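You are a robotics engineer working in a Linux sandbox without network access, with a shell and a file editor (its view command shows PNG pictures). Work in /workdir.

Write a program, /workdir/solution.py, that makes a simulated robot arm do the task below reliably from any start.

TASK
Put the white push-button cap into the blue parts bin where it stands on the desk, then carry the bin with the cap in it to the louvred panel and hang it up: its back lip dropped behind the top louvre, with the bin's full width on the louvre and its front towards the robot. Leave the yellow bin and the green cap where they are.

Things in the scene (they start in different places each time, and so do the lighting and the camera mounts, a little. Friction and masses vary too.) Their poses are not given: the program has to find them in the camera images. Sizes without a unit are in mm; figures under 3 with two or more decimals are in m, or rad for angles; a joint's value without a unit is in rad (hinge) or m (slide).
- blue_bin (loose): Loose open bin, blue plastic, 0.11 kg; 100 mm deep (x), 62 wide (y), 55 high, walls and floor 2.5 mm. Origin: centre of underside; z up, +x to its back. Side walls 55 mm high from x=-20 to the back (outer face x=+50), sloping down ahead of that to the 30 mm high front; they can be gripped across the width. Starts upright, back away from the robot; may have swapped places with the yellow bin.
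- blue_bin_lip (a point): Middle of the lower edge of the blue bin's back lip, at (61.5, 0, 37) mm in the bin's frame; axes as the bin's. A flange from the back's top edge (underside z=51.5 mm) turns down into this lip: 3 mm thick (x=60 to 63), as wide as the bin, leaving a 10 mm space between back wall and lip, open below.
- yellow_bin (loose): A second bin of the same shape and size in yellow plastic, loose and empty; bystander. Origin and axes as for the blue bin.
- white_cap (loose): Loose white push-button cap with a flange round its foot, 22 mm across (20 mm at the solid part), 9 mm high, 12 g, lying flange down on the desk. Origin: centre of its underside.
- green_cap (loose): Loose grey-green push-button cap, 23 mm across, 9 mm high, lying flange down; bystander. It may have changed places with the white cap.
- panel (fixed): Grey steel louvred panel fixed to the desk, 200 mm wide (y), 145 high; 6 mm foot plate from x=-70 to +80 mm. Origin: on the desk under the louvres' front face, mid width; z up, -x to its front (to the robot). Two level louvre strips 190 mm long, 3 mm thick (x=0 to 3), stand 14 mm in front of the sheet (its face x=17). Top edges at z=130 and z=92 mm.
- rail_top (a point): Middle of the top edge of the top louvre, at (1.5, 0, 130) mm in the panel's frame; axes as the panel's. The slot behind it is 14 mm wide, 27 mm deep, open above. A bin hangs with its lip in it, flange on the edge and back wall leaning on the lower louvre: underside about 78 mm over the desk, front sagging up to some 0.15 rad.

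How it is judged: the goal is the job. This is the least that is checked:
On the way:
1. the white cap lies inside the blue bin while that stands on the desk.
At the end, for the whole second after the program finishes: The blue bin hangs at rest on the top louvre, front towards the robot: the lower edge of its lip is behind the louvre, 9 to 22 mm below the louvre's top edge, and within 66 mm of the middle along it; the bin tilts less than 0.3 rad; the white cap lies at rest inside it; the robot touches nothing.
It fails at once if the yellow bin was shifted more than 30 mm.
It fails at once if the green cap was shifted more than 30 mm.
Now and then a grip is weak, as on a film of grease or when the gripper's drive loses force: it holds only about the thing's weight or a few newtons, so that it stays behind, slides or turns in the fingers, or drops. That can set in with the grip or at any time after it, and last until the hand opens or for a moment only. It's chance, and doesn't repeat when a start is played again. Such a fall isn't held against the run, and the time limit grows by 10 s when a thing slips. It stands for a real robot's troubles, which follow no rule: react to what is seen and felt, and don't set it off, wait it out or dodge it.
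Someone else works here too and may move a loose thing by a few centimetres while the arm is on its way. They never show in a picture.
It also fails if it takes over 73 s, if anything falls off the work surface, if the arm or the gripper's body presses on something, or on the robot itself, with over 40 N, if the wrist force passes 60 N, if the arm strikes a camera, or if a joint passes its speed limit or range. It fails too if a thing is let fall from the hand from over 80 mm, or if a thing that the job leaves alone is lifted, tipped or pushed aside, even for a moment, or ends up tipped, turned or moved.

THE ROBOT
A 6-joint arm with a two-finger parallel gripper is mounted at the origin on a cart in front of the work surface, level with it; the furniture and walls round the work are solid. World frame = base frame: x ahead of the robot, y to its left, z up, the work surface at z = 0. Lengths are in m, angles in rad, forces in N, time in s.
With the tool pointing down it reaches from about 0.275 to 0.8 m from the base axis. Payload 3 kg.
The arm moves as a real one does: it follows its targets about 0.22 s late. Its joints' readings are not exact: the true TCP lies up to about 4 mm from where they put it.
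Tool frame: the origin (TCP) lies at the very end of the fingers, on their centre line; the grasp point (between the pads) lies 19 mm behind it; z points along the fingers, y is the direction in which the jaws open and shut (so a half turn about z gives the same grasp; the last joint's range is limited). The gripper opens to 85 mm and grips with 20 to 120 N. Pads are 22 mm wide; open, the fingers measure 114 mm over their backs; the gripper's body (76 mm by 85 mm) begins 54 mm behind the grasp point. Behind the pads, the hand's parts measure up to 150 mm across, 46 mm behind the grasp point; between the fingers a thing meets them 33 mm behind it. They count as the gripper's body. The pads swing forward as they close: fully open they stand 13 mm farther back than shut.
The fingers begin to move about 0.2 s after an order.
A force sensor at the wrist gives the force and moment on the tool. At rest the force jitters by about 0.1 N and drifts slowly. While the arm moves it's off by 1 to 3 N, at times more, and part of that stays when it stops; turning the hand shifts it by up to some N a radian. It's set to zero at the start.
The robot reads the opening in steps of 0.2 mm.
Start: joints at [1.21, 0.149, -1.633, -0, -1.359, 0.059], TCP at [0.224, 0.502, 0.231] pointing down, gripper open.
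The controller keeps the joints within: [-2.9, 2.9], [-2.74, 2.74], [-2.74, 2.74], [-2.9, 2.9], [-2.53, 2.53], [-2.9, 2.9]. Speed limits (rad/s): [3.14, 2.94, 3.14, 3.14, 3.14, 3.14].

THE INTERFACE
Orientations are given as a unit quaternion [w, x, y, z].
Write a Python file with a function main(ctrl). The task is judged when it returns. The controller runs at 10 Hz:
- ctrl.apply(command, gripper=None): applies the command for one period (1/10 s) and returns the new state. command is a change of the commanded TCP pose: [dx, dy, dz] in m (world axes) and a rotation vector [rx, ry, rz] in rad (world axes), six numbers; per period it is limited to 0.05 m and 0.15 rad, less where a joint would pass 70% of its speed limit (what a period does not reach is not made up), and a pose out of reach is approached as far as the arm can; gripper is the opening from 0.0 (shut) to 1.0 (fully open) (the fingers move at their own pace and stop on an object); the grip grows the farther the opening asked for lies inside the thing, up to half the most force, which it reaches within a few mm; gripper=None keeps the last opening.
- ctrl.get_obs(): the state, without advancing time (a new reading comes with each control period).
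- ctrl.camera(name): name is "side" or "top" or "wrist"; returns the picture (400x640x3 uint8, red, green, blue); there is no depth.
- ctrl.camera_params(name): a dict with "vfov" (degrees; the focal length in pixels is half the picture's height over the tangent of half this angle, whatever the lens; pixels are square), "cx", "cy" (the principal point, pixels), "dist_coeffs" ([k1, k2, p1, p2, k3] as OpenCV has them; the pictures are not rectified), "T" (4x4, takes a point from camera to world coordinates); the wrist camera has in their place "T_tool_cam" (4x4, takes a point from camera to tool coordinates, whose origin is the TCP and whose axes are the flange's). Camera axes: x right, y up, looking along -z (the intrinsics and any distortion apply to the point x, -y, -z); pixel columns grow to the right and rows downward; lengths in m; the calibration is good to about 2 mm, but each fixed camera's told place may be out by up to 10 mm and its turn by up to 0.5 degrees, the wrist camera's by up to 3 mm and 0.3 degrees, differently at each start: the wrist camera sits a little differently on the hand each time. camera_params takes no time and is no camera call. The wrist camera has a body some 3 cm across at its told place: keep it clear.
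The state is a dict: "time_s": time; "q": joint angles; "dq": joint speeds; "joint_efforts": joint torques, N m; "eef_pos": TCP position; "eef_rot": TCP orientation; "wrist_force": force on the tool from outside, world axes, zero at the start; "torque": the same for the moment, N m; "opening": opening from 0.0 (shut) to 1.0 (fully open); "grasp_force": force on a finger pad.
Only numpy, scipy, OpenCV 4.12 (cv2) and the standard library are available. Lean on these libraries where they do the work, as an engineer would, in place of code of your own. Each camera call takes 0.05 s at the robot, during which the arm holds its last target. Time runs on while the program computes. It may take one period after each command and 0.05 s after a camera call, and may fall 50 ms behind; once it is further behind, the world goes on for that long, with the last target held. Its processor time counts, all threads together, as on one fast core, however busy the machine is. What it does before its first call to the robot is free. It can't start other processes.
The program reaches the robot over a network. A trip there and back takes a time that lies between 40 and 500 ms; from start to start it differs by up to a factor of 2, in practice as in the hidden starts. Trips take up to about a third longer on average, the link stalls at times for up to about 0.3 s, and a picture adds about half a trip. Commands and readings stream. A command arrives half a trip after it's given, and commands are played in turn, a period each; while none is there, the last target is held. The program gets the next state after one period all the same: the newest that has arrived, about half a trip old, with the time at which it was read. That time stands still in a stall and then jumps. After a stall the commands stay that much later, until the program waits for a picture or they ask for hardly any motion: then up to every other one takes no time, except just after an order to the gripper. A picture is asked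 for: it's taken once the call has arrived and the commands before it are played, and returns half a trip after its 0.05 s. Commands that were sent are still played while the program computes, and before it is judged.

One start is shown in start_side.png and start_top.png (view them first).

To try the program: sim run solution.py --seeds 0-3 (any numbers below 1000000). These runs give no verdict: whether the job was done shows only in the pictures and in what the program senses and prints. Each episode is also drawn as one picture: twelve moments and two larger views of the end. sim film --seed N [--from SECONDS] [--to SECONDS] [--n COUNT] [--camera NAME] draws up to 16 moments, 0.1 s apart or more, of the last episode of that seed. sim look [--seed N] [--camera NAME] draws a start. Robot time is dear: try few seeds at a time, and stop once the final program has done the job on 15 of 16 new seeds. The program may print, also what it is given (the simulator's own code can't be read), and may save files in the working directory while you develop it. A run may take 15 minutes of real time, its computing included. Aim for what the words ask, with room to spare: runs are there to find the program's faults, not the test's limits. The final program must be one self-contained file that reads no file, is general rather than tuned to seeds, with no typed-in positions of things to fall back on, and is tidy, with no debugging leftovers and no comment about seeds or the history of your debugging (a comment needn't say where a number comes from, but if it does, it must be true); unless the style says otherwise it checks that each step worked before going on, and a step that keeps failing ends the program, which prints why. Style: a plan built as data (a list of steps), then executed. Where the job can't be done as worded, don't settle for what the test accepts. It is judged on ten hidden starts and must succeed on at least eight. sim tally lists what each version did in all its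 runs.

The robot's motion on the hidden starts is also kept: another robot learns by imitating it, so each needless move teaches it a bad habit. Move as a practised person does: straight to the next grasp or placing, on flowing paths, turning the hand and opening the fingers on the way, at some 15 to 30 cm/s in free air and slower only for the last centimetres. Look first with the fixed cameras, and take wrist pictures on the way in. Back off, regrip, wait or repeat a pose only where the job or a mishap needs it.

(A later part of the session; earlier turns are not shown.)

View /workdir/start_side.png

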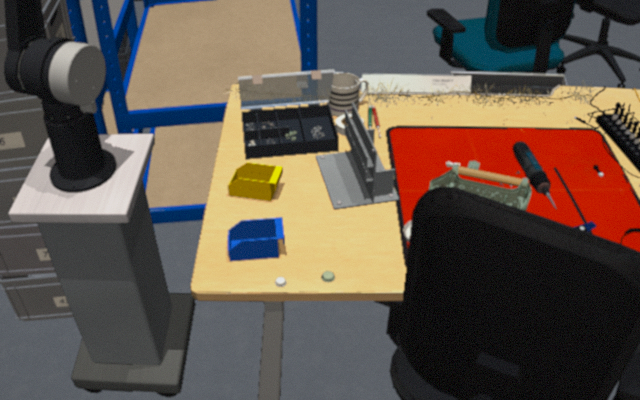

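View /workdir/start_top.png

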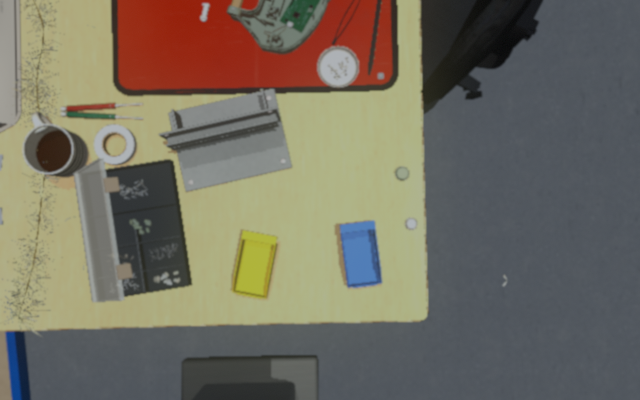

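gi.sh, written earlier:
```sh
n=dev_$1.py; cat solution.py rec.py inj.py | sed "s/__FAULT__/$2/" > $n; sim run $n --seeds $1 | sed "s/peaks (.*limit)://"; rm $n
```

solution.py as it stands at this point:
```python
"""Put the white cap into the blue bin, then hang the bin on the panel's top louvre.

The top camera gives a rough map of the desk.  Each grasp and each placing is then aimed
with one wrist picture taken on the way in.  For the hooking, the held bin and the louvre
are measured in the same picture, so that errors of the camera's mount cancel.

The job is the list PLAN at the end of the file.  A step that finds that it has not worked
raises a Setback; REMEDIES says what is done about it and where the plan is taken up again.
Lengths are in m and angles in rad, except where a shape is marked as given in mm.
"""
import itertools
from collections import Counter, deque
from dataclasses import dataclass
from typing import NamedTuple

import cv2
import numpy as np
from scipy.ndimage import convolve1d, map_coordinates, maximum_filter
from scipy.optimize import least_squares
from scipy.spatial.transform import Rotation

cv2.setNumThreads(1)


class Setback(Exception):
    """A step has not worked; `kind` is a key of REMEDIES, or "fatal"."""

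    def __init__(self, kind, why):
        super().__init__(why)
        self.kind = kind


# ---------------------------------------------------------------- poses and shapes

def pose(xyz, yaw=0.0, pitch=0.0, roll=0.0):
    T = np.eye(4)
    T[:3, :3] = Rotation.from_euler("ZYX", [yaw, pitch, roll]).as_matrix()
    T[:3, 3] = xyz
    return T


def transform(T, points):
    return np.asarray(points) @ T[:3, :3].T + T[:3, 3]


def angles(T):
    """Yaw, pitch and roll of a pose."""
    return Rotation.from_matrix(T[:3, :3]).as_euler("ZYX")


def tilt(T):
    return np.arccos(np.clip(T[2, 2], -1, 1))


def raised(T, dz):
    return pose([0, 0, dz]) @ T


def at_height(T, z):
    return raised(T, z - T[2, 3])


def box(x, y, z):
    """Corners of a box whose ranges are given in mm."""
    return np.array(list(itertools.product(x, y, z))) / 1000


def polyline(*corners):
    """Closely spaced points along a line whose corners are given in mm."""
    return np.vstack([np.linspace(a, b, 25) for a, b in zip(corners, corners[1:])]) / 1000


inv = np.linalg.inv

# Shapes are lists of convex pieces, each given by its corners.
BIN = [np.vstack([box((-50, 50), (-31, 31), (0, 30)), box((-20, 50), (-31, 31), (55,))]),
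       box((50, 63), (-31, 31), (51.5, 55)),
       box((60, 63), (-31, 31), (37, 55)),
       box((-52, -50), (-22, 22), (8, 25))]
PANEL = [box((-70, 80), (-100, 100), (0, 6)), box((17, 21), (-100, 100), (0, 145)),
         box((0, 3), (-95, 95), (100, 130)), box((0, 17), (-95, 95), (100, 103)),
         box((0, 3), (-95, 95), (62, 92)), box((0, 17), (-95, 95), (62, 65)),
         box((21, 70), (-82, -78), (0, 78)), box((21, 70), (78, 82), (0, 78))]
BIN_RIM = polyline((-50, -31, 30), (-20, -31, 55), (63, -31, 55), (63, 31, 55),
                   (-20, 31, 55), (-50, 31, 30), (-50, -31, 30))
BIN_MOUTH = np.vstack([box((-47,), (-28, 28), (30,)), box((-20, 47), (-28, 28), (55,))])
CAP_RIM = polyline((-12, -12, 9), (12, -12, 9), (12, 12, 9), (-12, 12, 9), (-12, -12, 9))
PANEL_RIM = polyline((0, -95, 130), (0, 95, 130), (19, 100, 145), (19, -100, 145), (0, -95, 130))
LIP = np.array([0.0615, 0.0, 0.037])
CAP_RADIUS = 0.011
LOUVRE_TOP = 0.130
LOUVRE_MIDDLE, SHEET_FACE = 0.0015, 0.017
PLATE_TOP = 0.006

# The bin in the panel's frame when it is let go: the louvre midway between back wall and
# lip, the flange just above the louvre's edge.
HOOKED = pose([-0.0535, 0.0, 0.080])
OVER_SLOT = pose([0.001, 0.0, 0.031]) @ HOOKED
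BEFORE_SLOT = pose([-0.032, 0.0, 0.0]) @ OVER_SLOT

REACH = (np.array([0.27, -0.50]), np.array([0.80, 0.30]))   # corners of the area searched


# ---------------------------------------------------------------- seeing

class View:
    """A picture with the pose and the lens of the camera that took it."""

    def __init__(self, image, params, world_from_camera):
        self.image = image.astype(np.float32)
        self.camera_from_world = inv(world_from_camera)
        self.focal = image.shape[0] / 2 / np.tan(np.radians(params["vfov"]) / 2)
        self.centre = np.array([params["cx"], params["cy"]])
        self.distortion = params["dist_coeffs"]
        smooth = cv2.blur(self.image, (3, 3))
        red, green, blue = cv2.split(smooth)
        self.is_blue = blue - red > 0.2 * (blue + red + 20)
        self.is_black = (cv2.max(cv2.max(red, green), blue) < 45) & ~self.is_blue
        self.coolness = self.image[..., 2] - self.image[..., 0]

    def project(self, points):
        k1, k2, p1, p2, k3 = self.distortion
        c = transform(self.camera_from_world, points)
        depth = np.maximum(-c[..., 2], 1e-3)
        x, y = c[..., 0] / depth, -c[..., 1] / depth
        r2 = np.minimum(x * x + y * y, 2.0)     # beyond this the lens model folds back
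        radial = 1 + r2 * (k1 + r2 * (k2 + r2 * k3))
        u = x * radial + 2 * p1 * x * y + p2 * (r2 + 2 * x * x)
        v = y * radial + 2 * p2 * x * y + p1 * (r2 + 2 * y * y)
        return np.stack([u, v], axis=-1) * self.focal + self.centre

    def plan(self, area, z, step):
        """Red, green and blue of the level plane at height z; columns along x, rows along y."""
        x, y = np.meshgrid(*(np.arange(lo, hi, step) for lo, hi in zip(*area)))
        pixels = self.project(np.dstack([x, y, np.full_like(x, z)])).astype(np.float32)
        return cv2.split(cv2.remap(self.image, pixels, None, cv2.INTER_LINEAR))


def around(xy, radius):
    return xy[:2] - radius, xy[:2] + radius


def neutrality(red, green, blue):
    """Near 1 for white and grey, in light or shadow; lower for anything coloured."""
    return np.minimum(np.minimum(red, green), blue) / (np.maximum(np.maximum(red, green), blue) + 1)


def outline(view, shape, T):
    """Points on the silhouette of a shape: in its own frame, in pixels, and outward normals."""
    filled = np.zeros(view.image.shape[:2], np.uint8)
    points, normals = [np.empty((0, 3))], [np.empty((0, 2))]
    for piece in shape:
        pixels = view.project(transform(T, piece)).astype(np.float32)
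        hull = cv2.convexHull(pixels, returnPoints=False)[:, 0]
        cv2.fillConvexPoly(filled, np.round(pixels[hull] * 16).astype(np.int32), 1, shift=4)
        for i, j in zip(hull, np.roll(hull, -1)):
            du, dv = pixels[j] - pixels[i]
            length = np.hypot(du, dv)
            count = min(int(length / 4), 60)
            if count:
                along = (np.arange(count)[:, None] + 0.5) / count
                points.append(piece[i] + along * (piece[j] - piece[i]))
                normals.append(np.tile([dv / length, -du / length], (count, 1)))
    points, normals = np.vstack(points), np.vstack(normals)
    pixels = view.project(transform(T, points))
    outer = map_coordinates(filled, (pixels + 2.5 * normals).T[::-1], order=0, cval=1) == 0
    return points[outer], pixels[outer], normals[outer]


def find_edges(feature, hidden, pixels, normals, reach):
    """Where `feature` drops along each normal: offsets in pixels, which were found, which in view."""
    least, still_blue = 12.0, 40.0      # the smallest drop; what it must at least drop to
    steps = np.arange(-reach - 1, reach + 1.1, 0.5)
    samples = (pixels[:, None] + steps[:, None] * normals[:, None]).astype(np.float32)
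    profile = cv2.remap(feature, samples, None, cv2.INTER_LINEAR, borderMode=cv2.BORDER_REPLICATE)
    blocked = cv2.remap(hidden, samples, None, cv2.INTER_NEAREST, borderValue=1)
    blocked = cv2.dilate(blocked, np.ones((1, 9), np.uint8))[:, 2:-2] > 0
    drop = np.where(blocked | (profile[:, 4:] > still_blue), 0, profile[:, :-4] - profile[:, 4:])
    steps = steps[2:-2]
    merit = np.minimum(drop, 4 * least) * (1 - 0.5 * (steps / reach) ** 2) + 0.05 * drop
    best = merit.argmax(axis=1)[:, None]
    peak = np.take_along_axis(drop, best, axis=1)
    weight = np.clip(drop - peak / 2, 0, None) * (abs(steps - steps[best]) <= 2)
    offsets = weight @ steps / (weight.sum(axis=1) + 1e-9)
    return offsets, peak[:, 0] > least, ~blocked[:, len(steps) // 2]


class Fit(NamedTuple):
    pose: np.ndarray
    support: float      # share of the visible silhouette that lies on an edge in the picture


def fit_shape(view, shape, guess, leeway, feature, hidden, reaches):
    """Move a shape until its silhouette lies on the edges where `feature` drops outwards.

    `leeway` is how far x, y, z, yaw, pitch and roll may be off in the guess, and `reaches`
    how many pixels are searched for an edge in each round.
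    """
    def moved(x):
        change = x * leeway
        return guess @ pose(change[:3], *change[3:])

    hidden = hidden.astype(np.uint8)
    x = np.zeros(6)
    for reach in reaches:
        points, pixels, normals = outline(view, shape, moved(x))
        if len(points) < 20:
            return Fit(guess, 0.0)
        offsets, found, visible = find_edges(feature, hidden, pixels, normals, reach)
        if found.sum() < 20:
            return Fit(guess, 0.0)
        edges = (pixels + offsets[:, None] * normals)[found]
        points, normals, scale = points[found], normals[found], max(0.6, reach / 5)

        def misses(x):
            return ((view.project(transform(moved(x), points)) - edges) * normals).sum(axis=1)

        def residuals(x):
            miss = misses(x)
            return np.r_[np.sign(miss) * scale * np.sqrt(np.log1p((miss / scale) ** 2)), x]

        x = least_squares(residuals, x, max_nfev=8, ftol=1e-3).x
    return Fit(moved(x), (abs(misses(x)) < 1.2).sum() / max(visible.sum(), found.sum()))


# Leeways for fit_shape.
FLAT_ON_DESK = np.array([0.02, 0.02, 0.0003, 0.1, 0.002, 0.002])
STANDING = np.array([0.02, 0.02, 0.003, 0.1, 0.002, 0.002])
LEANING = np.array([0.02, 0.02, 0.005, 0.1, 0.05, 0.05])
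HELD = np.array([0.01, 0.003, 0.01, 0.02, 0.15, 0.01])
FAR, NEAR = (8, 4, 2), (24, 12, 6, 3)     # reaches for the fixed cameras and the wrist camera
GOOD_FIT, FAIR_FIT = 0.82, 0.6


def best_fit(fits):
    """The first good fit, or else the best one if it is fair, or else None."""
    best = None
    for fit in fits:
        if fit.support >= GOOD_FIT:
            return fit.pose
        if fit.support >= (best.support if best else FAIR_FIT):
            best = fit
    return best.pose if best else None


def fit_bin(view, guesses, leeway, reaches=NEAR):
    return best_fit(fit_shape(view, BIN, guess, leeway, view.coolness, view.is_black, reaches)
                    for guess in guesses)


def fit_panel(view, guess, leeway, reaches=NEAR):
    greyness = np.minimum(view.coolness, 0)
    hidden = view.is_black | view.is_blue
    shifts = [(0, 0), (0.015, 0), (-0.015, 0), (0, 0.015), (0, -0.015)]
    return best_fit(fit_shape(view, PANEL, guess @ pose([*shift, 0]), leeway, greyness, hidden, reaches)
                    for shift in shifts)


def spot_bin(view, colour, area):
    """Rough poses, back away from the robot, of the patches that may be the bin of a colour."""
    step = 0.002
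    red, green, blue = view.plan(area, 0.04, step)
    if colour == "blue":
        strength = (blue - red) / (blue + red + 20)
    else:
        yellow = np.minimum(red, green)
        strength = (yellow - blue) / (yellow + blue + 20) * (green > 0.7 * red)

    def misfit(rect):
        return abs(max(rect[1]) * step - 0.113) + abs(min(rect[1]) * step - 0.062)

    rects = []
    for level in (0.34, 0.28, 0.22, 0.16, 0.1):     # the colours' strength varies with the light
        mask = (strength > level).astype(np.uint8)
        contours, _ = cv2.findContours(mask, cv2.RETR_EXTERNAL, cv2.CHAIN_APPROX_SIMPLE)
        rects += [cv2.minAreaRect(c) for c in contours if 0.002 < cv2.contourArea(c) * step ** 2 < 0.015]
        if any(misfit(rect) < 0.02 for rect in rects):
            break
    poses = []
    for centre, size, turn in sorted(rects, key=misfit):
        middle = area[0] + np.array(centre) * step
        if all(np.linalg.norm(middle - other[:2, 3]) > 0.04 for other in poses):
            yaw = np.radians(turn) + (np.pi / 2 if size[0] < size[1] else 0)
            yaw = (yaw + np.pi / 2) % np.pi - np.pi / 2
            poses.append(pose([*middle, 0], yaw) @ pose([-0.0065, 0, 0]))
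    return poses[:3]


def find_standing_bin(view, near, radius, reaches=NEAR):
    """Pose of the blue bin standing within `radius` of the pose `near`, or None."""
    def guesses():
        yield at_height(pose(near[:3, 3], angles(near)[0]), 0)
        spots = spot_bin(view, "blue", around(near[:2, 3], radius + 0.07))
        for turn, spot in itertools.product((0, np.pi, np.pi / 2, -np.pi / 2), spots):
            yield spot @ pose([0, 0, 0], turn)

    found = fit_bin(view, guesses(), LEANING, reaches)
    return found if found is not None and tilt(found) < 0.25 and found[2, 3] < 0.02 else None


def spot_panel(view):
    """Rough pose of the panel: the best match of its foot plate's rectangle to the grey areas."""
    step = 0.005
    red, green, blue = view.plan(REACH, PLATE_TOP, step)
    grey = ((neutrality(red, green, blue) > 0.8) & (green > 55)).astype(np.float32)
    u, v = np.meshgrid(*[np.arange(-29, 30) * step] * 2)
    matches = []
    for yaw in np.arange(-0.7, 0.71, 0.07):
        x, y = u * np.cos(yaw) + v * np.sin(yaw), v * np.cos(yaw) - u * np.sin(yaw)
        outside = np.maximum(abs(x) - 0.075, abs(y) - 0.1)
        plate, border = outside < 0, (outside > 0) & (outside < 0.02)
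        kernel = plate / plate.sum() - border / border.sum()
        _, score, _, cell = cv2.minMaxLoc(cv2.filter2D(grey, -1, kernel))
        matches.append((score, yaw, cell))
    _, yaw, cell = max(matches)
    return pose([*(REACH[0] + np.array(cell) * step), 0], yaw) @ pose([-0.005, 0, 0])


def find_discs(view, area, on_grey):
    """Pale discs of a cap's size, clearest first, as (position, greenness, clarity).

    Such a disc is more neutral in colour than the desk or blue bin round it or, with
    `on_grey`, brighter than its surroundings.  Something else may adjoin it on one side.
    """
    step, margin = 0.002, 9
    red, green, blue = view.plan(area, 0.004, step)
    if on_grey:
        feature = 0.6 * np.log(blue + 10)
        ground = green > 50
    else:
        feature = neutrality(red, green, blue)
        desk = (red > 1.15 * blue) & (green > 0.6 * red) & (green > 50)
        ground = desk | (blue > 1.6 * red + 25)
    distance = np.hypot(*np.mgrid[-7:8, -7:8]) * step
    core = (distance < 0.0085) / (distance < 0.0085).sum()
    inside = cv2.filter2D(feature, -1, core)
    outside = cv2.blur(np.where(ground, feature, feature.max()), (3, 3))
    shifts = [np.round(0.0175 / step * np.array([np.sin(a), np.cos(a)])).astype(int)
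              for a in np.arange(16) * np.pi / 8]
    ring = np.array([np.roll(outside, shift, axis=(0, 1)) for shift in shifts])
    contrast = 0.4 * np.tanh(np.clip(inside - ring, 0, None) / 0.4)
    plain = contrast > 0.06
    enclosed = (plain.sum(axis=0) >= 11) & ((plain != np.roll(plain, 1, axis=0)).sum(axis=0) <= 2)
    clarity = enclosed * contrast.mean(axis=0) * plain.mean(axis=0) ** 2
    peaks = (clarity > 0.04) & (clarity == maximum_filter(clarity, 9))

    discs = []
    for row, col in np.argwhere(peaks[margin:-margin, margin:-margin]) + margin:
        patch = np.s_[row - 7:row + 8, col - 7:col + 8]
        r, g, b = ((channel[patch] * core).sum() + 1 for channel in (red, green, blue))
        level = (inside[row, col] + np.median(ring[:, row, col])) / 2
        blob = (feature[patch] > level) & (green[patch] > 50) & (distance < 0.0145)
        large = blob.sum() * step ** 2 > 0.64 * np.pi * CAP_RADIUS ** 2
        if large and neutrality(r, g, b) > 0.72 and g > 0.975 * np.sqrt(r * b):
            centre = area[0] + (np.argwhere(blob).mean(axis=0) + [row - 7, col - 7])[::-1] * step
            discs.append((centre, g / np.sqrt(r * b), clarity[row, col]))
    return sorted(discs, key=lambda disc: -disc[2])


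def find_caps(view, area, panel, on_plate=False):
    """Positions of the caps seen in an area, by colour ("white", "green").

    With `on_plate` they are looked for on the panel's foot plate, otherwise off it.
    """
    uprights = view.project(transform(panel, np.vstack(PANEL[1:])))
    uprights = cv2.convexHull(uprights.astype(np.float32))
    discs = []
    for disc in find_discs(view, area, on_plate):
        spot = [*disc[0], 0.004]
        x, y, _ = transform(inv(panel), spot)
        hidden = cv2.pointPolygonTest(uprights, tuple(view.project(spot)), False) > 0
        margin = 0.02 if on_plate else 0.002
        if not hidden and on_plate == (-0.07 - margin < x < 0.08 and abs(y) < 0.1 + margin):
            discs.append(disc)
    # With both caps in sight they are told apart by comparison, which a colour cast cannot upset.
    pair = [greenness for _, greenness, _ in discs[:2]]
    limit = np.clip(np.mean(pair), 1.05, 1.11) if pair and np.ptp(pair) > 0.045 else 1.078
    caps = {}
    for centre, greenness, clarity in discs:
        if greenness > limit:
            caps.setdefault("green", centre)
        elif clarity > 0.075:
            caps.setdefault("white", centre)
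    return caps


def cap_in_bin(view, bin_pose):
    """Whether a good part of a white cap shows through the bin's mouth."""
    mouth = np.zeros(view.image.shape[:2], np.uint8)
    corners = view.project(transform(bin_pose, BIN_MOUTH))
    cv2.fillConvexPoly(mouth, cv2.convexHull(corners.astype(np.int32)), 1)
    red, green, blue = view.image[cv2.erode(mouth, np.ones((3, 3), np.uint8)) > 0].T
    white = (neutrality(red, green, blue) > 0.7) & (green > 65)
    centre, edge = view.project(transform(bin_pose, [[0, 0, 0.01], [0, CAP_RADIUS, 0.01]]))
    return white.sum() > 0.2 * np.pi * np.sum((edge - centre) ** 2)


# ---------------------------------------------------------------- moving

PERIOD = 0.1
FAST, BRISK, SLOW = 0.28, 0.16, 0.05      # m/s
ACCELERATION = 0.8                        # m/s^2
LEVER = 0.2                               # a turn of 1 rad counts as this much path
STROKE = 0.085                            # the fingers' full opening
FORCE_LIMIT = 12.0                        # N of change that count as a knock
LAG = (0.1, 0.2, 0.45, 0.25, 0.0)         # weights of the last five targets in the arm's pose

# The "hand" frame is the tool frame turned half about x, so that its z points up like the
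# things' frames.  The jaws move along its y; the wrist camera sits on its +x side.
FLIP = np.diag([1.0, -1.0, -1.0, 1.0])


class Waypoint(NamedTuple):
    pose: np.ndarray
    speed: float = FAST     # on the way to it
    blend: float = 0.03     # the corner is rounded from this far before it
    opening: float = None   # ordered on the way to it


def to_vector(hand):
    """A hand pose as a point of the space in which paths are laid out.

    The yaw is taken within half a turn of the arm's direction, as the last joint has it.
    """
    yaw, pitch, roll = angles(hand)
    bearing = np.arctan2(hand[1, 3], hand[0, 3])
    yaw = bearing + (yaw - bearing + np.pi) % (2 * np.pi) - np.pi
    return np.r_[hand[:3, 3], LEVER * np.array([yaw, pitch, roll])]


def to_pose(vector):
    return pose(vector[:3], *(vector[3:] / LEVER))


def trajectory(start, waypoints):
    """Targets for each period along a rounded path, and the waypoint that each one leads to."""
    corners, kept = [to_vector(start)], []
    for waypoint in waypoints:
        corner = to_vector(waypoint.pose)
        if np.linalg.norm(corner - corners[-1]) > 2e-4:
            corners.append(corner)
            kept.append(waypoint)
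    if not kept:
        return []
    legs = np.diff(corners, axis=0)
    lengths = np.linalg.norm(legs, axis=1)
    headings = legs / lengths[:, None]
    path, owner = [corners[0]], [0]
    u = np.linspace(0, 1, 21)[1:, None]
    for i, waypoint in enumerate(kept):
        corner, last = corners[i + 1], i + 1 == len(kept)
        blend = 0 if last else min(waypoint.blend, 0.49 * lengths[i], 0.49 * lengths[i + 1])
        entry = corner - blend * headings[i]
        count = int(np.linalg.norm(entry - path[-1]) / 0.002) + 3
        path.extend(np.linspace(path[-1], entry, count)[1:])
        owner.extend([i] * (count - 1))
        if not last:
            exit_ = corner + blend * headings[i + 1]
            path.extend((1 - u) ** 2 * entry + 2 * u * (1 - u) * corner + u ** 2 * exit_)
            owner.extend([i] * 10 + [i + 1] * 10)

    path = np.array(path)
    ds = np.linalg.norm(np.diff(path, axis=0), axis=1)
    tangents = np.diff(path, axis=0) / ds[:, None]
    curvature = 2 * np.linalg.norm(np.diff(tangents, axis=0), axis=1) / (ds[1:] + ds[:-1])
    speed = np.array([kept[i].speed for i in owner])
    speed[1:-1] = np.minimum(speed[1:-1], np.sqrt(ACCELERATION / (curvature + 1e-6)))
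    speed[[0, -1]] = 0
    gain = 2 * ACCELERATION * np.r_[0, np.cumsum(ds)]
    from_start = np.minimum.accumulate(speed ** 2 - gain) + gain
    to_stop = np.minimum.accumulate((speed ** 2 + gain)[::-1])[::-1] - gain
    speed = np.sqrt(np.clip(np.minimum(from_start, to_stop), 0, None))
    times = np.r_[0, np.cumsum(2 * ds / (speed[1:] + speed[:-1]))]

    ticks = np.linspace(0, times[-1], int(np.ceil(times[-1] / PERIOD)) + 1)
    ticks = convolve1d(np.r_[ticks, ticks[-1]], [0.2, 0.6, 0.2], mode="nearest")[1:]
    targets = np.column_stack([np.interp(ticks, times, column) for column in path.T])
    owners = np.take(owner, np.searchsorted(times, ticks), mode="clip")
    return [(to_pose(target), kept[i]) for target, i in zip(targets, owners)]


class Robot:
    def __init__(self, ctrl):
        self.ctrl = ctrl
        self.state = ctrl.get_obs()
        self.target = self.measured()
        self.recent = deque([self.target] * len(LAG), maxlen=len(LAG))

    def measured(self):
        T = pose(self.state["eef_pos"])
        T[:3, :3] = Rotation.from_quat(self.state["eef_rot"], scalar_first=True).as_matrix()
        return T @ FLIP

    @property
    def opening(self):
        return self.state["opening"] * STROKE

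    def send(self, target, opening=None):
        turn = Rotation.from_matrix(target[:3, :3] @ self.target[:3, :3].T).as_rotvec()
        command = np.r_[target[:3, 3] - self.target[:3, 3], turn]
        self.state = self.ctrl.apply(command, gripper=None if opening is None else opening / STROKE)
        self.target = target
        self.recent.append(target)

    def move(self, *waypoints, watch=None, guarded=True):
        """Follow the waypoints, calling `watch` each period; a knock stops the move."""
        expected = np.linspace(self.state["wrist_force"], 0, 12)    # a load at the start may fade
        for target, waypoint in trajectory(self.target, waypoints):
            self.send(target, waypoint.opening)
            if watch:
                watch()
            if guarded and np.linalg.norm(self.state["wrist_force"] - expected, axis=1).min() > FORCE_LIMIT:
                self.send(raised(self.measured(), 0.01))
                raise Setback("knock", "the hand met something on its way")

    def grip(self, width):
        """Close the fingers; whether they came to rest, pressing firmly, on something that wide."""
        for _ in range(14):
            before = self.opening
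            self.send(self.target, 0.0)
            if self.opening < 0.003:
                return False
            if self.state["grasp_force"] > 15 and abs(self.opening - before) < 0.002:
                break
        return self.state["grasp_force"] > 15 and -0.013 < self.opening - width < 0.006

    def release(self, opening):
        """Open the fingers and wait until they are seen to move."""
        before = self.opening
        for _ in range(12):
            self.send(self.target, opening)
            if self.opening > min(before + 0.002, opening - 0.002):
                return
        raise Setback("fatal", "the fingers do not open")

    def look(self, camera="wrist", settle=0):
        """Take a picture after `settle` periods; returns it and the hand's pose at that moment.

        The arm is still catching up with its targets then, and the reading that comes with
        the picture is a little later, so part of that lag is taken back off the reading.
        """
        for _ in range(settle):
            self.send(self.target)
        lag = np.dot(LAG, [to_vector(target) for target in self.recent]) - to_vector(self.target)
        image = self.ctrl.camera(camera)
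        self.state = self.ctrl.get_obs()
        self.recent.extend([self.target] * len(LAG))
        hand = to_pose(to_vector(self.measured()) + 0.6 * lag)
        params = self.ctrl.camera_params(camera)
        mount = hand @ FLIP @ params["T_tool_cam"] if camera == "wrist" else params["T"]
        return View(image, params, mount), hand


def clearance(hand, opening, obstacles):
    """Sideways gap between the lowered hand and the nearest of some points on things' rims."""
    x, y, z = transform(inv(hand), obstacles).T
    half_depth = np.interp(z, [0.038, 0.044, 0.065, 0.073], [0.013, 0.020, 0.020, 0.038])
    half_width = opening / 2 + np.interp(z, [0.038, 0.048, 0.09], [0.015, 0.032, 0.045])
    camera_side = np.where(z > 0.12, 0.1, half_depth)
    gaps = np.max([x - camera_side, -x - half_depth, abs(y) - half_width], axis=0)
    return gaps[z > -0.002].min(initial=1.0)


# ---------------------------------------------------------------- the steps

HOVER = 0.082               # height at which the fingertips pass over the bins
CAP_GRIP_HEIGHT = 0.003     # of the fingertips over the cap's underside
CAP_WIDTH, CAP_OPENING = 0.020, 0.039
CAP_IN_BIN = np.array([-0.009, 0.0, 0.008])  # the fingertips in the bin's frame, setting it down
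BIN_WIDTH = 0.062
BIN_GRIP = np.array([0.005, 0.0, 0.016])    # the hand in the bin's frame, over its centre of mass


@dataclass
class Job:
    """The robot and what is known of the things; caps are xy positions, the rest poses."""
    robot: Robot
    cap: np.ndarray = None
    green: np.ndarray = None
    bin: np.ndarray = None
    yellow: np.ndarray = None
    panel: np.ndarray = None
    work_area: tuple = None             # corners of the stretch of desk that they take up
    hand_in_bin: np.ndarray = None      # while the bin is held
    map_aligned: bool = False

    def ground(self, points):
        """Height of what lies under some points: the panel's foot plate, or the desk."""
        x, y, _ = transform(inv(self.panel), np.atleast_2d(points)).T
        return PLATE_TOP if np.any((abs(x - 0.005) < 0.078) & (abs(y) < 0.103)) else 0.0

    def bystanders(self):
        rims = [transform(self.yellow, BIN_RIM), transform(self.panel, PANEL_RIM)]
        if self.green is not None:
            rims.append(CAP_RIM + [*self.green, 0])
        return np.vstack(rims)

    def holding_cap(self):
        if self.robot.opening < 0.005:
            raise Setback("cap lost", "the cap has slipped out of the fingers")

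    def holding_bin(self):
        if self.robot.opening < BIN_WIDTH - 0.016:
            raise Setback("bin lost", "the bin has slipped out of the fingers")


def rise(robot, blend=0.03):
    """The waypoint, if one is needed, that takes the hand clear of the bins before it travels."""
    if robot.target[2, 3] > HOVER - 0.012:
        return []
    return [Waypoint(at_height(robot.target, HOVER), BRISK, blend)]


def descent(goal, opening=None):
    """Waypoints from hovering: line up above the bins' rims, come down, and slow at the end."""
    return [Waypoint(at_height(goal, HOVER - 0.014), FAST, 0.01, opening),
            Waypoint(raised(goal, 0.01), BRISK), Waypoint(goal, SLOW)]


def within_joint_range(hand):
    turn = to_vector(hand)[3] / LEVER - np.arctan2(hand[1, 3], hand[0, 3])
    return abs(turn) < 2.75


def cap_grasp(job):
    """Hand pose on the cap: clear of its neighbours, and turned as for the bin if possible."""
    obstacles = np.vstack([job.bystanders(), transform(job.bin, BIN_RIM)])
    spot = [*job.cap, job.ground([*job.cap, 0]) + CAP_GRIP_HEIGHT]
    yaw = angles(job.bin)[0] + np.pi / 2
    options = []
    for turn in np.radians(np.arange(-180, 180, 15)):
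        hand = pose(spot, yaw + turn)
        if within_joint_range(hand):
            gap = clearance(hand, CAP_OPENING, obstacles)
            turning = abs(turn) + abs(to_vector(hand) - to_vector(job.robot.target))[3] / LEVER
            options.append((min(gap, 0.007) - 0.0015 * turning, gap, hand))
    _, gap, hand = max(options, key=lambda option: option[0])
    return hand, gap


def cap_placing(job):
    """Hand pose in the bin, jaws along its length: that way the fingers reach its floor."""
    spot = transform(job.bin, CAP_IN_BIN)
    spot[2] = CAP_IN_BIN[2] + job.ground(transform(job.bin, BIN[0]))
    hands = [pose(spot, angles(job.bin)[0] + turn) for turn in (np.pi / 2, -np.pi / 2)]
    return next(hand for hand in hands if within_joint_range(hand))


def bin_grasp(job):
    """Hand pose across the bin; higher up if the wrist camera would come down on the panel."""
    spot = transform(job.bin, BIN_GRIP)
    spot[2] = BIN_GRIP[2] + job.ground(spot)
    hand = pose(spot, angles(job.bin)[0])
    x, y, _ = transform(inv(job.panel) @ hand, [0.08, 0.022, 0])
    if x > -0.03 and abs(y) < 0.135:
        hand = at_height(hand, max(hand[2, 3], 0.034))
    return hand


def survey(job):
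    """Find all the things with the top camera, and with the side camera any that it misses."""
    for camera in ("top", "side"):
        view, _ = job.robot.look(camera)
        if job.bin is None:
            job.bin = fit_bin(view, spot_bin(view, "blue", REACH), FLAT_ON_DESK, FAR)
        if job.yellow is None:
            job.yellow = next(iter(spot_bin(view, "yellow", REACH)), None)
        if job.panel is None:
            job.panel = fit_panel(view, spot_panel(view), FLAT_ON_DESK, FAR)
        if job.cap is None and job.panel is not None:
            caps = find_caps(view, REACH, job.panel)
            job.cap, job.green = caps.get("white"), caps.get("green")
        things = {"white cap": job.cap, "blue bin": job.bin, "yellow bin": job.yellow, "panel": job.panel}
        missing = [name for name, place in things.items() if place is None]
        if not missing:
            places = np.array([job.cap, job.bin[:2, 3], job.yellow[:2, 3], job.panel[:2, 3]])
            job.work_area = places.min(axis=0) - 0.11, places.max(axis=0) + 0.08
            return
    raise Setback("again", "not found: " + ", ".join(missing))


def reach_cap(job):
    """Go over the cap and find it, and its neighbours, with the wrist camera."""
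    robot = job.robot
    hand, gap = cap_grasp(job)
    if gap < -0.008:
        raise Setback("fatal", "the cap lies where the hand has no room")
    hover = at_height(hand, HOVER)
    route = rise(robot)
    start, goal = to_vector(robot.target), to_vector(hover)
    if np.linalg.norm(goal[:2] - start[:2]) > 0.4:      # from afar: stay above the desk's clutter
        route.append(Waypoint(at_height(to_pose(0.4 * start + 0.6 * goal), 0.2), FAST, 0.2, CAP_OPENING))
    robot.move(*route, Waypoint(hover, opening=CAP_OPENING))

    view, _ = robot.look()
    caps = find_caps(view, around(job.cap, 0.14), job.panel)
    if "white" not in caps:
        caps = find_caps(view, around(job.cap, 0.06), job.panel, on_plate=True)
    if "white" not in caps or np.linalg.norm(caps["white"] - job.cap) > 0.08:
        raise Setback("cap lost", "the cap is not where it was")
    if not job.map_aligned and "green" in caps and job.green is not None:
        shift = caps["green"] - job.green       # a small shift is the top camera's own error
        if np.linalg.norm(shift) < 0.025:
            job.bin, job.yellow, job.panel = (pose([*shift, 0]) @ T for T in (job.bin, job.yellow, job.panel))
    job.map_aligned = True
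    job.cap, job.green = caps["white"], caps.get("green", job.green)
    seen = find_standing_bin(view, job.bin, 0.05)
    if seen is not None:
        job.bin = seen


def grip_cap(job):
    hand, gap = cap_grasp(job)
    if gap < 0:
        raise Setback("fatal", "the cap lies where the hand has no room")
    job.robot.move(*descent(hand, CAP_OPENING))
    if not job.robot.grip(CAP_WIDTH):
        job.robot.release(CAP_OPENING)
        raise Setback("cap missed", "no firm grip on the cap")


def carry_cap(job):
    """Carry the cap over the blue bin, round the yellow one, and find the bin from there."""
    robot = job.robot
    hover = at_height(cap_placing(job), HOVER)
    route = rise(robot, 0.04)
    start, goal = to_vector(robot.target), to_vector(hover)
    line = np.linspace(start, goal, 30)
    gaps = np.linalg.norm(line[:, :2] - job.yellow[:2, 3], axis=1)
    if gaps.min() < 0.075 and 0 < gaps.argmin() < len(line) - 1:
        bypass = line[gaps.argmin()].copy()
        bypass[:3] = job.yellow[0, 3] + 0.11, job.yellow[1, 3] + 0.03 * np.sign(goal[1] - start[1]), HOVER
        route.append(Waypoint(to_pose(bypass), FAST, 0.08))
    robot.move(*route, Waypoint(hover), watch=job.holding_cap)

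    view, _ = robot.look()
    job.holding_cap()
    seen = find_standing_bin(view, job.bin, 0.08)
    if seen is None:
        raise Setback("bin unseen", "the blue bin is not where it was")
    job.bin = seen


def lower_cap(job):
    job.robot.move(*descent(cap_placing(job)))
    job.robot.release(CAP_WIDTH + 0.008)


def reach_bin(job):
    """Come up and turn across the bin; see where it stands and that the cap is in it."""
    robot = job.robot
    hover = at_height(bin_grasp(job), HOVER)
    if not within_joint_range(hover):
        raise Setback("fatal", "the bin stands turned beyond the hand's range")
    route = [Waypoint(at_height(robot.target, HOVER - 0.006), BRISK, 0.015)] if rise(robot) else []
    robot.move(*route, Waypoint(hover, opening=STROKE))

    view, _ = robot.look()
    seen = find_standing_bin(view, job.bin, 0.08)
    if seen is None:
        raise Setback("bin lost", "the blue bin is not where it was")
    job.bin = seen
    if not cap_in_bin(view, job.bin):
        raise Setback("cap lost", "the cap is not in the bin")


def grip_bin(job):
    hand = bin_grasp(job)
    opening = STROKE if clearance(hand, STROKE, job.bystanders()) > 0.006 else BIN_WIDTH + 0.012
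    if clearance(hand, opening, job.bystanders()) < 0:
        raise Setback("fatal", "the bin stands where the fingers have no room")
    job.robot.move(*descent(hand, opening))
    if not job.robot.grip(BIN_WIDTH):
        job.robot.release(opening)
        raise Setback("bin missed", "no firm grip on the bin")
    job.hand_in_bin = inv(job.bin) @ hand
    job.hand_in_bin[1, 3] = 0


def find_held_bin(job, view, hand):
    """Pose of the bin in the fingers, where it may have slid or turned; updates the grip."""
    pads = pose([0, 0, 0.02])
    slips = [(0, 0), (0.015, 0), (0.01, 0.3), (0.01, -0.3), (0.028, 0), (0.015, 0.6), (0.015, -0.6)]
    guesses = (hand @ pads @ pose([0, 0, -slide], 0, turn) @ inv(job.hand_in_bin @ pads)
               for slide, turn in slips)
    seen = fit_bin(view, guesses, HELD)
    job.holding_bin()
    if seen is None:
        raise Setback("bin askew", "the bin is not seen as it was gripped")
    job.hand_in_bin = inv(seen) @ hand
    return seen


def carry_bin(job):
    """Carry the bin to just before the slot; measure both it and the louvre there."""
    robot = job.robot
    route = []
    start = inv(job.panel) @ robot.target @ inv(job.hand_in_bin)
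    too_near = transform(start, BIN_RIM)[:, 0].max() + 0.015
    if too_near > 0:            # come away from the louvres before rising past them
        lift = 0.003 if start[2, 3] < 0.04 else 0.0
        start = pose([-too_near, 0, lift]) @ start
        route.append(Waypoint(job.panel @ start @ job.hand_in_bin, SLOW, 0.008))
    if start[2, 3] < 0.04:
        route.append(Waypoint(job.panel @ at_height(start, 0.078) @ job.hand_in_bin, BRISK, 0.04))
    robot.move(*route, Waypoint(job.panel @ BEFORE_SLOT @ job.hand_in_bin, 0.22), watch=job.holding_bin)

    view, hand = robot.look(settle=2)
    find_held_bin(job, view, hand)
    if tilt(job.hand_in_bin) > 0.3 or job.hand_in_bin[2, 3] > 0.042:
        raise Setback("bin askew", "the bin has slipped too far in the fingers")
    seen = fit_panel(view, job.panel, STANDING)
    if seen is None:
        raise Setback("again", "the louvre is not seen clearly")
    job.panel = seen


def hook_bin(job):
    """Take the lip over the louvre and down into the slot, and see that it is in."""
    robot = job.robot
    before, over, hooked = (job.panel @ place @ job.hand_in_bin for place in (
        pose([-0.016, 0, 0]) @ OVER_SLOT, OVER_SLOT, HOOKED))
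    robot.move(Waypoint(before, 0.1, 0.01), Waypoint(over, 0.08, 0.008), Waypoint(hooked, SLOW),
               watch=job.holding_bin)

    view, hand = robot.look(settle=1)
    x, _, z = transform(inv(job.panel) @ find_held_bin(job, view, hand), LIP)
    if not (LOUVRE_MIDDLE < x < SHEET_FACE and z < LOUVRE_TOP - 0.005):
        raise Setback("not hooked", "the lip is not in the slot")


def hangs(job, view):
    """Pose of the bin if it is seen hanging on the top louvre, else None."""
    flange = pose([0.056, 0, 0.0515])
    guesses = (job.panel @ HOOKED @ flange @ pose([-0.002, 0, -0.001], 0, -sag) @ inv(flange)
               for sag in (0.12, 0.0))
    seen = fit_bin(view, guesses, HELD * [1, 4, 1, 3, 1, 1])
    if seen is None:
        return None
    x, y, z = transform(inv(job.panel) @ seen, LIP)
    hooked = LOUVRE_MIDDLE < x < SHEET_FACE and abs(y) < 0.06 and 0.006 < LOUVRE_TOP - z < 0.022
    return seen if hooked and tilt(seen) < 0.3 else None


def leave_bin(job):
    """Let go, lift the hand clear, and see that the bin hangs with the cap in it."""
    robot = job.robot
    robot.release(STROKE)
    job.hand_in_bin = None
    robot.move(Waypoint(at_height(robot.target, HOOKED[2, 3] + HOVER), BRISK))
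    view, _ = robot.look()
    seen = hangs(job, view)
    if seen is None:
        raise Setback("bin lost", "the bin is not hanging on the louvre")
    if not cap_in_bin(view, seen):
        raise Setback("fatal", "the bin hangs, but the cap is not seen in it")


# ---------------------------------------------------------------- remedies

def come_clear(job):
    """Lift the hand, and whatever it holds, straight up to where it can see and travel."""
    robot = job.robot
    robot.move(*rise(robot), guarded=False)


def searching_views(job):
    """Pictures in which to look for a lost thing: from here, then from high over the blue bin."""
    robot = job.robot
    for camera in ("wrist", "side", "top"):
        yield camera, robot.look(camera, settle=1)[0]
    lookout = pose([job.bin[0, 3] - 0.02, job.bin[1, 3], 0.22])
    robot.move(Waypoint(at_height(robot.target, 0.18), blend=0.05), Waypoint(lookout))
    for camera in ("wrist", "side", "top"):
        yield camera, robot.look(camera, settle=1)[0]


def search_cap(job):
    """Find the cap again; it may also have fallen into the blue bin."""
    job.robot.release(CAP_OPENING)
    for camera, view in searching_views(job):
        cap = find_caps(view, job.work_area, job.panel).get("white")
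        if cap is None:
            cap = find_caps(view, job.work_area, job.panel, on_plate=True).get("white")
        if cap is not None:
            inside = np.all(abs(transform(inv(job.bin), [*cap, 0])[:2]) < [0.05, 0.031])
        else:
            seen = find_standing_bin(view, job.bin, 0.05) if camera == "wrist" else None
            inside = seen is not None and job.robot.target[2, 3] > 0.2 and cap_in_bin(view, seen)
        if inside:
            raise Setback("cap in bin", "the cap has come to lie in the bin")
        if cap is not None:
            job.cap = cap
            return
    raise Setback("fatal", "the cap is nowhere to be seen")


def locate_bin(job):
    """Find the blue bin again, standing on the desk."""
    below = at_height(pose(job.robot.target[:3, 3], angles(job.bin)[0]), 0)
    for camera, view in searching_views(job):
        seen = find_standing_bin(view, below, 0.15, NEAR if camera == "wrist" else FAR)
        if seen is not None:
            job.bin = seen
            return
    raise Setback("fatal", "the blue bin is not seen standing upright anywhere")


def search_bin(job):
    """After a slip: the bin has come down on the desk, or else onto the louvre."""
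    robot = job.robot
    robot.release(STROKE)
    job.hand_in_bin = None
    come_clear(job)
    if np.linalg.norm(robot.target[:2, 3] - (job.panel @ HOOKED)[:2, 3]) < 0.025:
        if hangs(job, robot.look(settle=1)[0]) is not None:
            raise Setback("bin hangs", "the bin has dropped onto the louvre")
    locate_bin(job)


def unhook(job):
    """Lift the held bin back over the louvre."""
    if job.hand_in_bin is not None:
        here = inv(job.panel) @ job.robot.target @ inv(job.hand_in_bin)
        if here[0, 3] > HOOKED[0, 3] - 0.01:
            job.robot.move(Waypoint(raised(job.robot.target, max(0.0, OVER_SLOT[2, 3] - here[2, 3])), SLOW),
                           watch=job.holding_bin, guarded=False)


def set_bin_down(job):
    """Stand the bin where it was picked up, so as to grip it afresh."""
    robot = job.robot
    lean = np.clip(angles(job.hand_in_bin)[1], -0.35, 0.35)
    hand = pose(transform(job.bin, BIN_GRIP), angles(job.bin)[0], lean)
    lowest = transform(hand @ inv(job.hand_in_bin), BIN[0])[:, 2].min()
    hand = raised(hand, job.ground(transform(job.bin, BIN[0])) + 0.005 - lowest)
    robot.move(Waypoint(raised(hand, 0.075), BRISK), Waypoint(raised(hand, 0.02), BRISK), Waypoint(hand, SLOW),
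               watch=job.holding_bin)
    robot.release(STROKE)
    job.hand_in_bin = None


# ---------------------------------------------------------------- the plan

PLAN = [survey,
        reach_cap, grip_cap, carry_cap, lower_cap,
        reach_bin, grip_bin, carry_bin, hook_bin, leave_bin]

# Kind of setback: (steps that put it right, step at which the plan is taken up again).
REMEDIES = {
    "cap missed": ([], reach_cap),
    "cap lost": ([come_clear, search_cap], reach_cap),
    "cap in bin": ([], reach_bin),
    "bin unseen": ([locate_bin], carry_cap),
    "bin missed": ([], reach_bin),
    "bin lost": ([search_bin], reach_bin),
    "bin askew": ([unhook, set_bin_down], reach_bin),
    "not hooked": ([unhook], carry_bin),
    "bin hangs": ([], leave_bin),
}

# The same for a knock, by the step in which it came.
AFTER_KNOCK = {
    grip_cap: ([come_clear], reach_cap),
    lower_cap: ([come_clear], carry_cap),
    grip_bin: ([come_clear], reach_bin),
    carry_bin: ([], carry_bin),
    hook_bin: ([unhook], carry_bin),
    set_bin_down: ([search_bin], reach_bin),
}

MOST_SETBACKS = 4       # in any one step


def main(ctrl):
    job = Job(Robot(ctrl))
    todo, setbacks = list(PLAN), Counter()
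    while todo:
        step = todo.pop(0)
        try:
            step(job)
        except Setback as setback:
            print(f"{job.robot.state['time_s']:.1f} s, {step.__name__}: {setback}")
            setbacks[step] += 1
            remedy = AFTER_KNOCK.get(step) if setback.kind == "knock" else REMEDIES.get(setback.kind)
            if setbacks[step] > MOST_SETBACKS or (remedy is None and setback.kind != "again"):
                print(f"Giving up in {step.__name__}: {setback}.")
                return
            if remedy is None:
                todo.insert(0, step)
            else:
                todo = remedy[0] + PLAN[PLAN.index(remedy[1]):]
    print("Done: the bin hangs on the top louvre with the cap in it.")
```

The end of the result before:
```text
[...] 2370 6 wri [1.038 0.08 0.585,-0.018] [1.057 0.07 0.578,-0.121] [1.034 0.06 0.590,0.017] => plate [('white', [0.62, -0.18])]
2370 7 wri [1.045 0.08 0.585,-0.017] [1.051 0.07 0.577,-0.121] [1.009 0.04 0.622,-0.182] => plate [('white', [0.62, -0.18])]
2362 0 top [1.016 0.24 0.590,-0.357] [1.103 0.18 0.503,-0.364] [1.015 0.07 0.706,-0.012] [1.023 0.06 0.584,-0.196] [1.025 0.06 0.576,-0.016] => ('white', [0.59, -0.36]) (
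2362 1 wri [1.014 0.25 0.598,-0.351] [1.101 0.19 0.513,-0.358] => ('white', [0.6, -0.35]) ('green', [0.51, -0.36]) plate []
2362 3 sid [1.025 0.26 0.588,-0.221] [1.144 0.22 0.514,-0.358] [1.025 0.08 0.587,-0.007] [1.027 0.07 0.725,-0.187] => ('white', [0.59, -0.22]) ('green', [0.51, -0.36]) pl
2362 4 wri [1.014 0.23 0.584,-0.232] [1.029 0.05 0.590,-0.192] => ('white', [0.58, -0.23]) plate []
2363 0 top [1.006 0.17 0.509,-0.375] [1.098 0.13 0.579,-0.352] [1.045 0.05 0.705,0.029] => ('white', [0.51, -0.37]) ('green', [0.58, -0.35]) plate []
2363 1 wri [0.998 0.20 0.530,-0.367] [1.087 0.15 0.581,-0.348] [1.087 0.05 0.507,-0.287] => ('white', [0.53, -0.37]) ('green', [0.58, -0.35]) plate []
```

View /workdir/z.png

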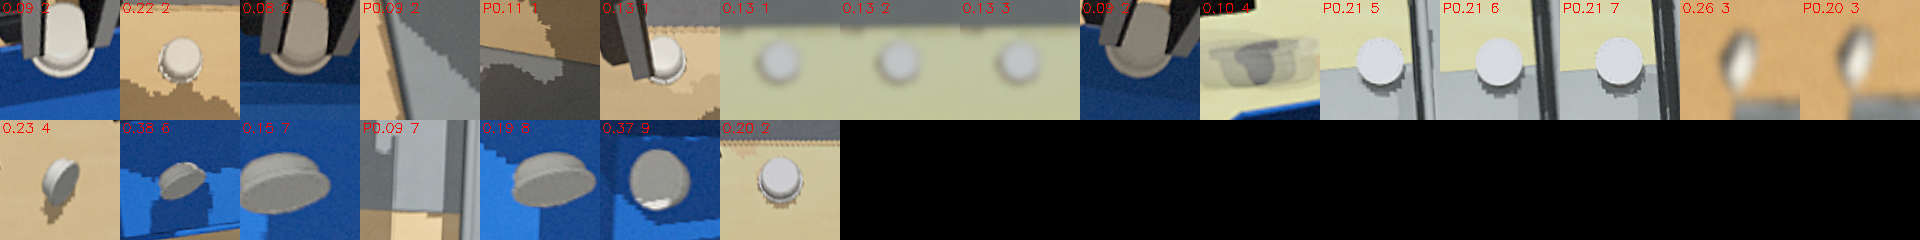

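```bash
cd /workdir; sed -i 's/elif clarity > 0.075:/elif clarity > (0.13 if on_plate else 0.09):/' solution.py
sh gi.sh 32 "('carry_bin',12,3,.072)" > o1 & sh gi.sh 34 "('carry_bin',8,3,.072)" > o2 &  sh gi.sh 35 "('hook_bin',7,3,.072)" > o3 & sh gi.sh 36 "('carry_cap',6,3,.03)" > o4; wait; cat o1 o2 o3 o4 | grep -v '^1 run'
sh gi.sh 37 "('carry_bin',10,1,.066)" > o1 & sh gi.sh 38 "('lower_cap',1,3,.03)" > o2 &  sh gi.sh 39 "('hook_bin',3,3,.072)" > o3 & sh gi.sh 40 "('carry_cap',13,3,.03)" > o4; wait; cat o1 o2 o3 o4| grep -v '^1 run'
```

```text
seed 32: ran (26.61 s, 0.76 s of it while the program computed)
   {'wrist_N': 30.56, 'joint_speed': 0.42}
  printed:
    injected 15.6667
    16.1 s, carry_bin: the bin is not seen as it was gripped
    16.3 s, set_bin_down: the bin has slipped out of the fingers
    18.0 s, reach_bin: the cap is not in the bin
    19.1 s, search_cap: the cap has come to lie in the bin
    25.3 s, leave_bin: the bin hangs, but the cap is not seen in it
    Giving up in leave_bin: the bin hangs, but the cap is not seen in it.
    d/r_218953_2611.pkl 0B0.84 0P0.99 1B0.00 2B0.88 3B0.96 4B0.47 4B0.40 4B0.48 4B0.40 4B0.48 4B0.44 4B0.44 5B1.00 6B0.89 7B0.91 10B0.91 11B0.97 11P0.92 12B0.96 13B0.98
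    lip [-22.5  10.9 150.5] [-0.02  -0.018 -0.002]; lip [  8.5   0.2 119.9] [-0.    -0.001 -0.002]; lip [  5.4   0.3 118.7] [-0.005 -0.146  0.001]; 
seed 32 drawn, picture: /workdir/pics/film_72_32.png
seed 34: ran (34.63 s, 0.78 s of it while the program computed)
   {'wrist_N': 28.92, 'joint_speed': 0.44}
  printed:
    injected 14.9333
    15.9 s, carry_bin: the bin has slipped out of the fingers
    17.9 s, reach_bin: the cap is not in the bin
    Done: the bin hangs on the top louvre with the cap in it.
    d/r_218953_2605.pkl 0B1.00 0P0.99 1B0.00 2B0.85 3B0.98 4B0.10 4B0.15 4B0.08 4B0.24 4B0.00 4B0.09 4B0.15 5B0.31 5B0.89 6B0.98 8B1.00 9B0.86 10B0.88 11B0.99 11P0.90 12B0.99 13B0.89
    lip [-23.7   1.7 151.5] [ 0.006 -0.023 -0.001]; lip [  8.7   0.3 119.8] [-0.001 -0.003  0.001]; lip [  5.1  -0.1 117.5] [-0.    -0.138 -0.002]; 
seed 34 drawn, picture: /workdir/pics/film_70_34.png
seed 35: ran (20.14 s, 0.44 s of it while the program computed)
   {'wrist_N': 37.44, 'joint_speed': 0.43}; upsets: ['white_cap was moved 22 mm at 3.5 s']
  printed:
    injected 16.6917
    Done: the bin hangs on the top louvre with the cap in it.
    d/r_218936_2604.pkl 0B1.00 0P0.94 1B0.00 2B0.86 3B0.90 4B0.99 4P0.93 5B0.98 6B0.95
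    lip [-23.5   0.8 153.8] [ 0.01  -0.032 -0.005]; lip [  4.1   0.6 116.5] [ 0.008 -0.149 -0.004]; lip [  3.3   0.3 117. ] [ 0.004 -0.14   0.001]; 
seed 35 drawn, picture: /workdir/pics/film_71_35.png
seed 36: ran (16.8 s, 0.77 s of it while the program computed)
   {'wrist_N': 13.14, 'joint_speed': 0.41}
  printed:
    injected 7.4333
    8.1 s, carry_cap: the cap has slipped out of the fingers
    11.3 s, reach_cap: the cap is not where it was
    15.3 s, search_cap: the cap is nowhere to be seen
    Giving up in search_cap: the cap is nowhere to be seen.
    d/r_218923_2610.pkl 0B1.00 0P0.99 1B0.98 2B0.91 6B0.97 9B1.00
    lip [-139.4 -153.7   33.8] [ 0.366  0.009 -0.007]; lip [-139.2 -153.3   34.7] [ 0.37   0.004 -0.009]; lip [-139.6 -153.2   32.8] [ 0.369  0.007 -0.   ]; 
seed 36 drawn, picture: /workdir/pics/film_73_36.png
seed 37: ran (24.32 s, 0.45 s of it while the program computed)
   {'wrist_N': 24.05, 'joint_speed': 0.42}
  printed:
    injected 13.8
    14.3 s, carry_bin: the bin has slipped out of the fingers
    Done: the bin hangs on the top louvre with the cap in it.
    d/r_219029_2718.pkl 0B1.00 0P0.91 1B1.00 2B0.85 3B0.91 4B0.00 4B0.49 4B0.97 5B1.00 6B1.00 6P0.91 7B1.00 8B0.99
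    lip [-24.8  -1.5 150.8] [-0.001 -0.005 -0.   ]; lip [  8.8   0.4 119.9] [-0.001 -0.003  0.001]; lip [  4.6   0.6 116.2] [-0.001 -0.141 -0.001]; 
seed 37 drawn, picture: /workdir/pics/film_76_37.png
seed 38: ran (21.79 s, 0.49 s of it while the program computed)
   {'wrist_N': 28.7, 'joint_speed': 0.42}; upsets: ['white_cap was moved 34 mm at 3.6 s']
  printed:
    injected 9.7333
    Done: the bin hangs on the top louvre with the cap in it.
    d/r_219029_2710.pkl 0B1.00 0P1.00 1B0.00 2B0.85 3B0.98 4B0.99 4P0.87 5B0.99 6B0.96
    lip [-18.8   0.4 149.6] [ 0.015  0.012 -0.003]; lip [  8.7  -0.3 119.8] [-0.001 -0.003 -0.002]; lip [  4.8   0.7 117.8] [ 0.003 -0.139 -0.   ]; 
seed 38 drawn, picture: /workdir/pics/film_74_38.png
seed 39: ran (29.22 s, 0.98 s of it while the program computed)
   {'wrist_N': 27.67, 'joint_speed': 0.42}
  printed:
    injected 17.6583
    18.2 s, hook_bin: the bin has slipped out of the fingers
    Done: the bin hangs on the top louvre with the cap in it.
    d/r_219038_2717.pkl 0B0.98 0P0.99 1B0.00 2B0.85 3B0.95 4B1.00 4P0.88 5B0.22 5B0.27 6B0.65 6B0.66 6B0.57 6B0.43 6B0.52 6B0.48 6B0.41 6B0.42 6B0.18 7B0.74 7B0.82 7B0.49 7B0.29 7B0.25 8B0.98 8P0.88 9B0.97 10B0.99
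    lip [-13.   -5.8 141.4] [ 0.003  0.137 -0.003]; lip [  8.4   0.1 119.6] [-0.001 -0.002  0.   ]; lip [  6.   -0.1 118.9] [-0.    -0.144 -0.001]; 
seed 39 drawn, picture: /workdir/pics/film_77_39.png
seed 40: ran (25.72 s, 0.7 s of it while the program computed)
   {'wrist_N': 24.99, 'joint_speed': 0.42}
  printed:
    injected 8.0583
    8.7 s, carry_cap: the cap has slipped out of the fingers
    Done: the bin hangs on the top louvre with the cap in it.
    d/r_219042_2712.pkl 0B0.88 0P0.71 0P0.71 0P0.71 0P0.71 0P0.71 1B0.00 2B0.90 4B1.00 5B0.87 6B0.98 7B1.00 7P0.86 8B0.98 9B0.89
    lip [-22.6  -3.9 155.1] [ 0.002 -0.032 -0.001]; lip [  8.5   0.3 119.8] [-0.    -0.004 -0.   ]; lip [  4.7   0.1 117.7] [ 0.002 -0.139 -0.002]; 
seed 40 drawn, picture: /workdir/pics/film_75_40.png
```

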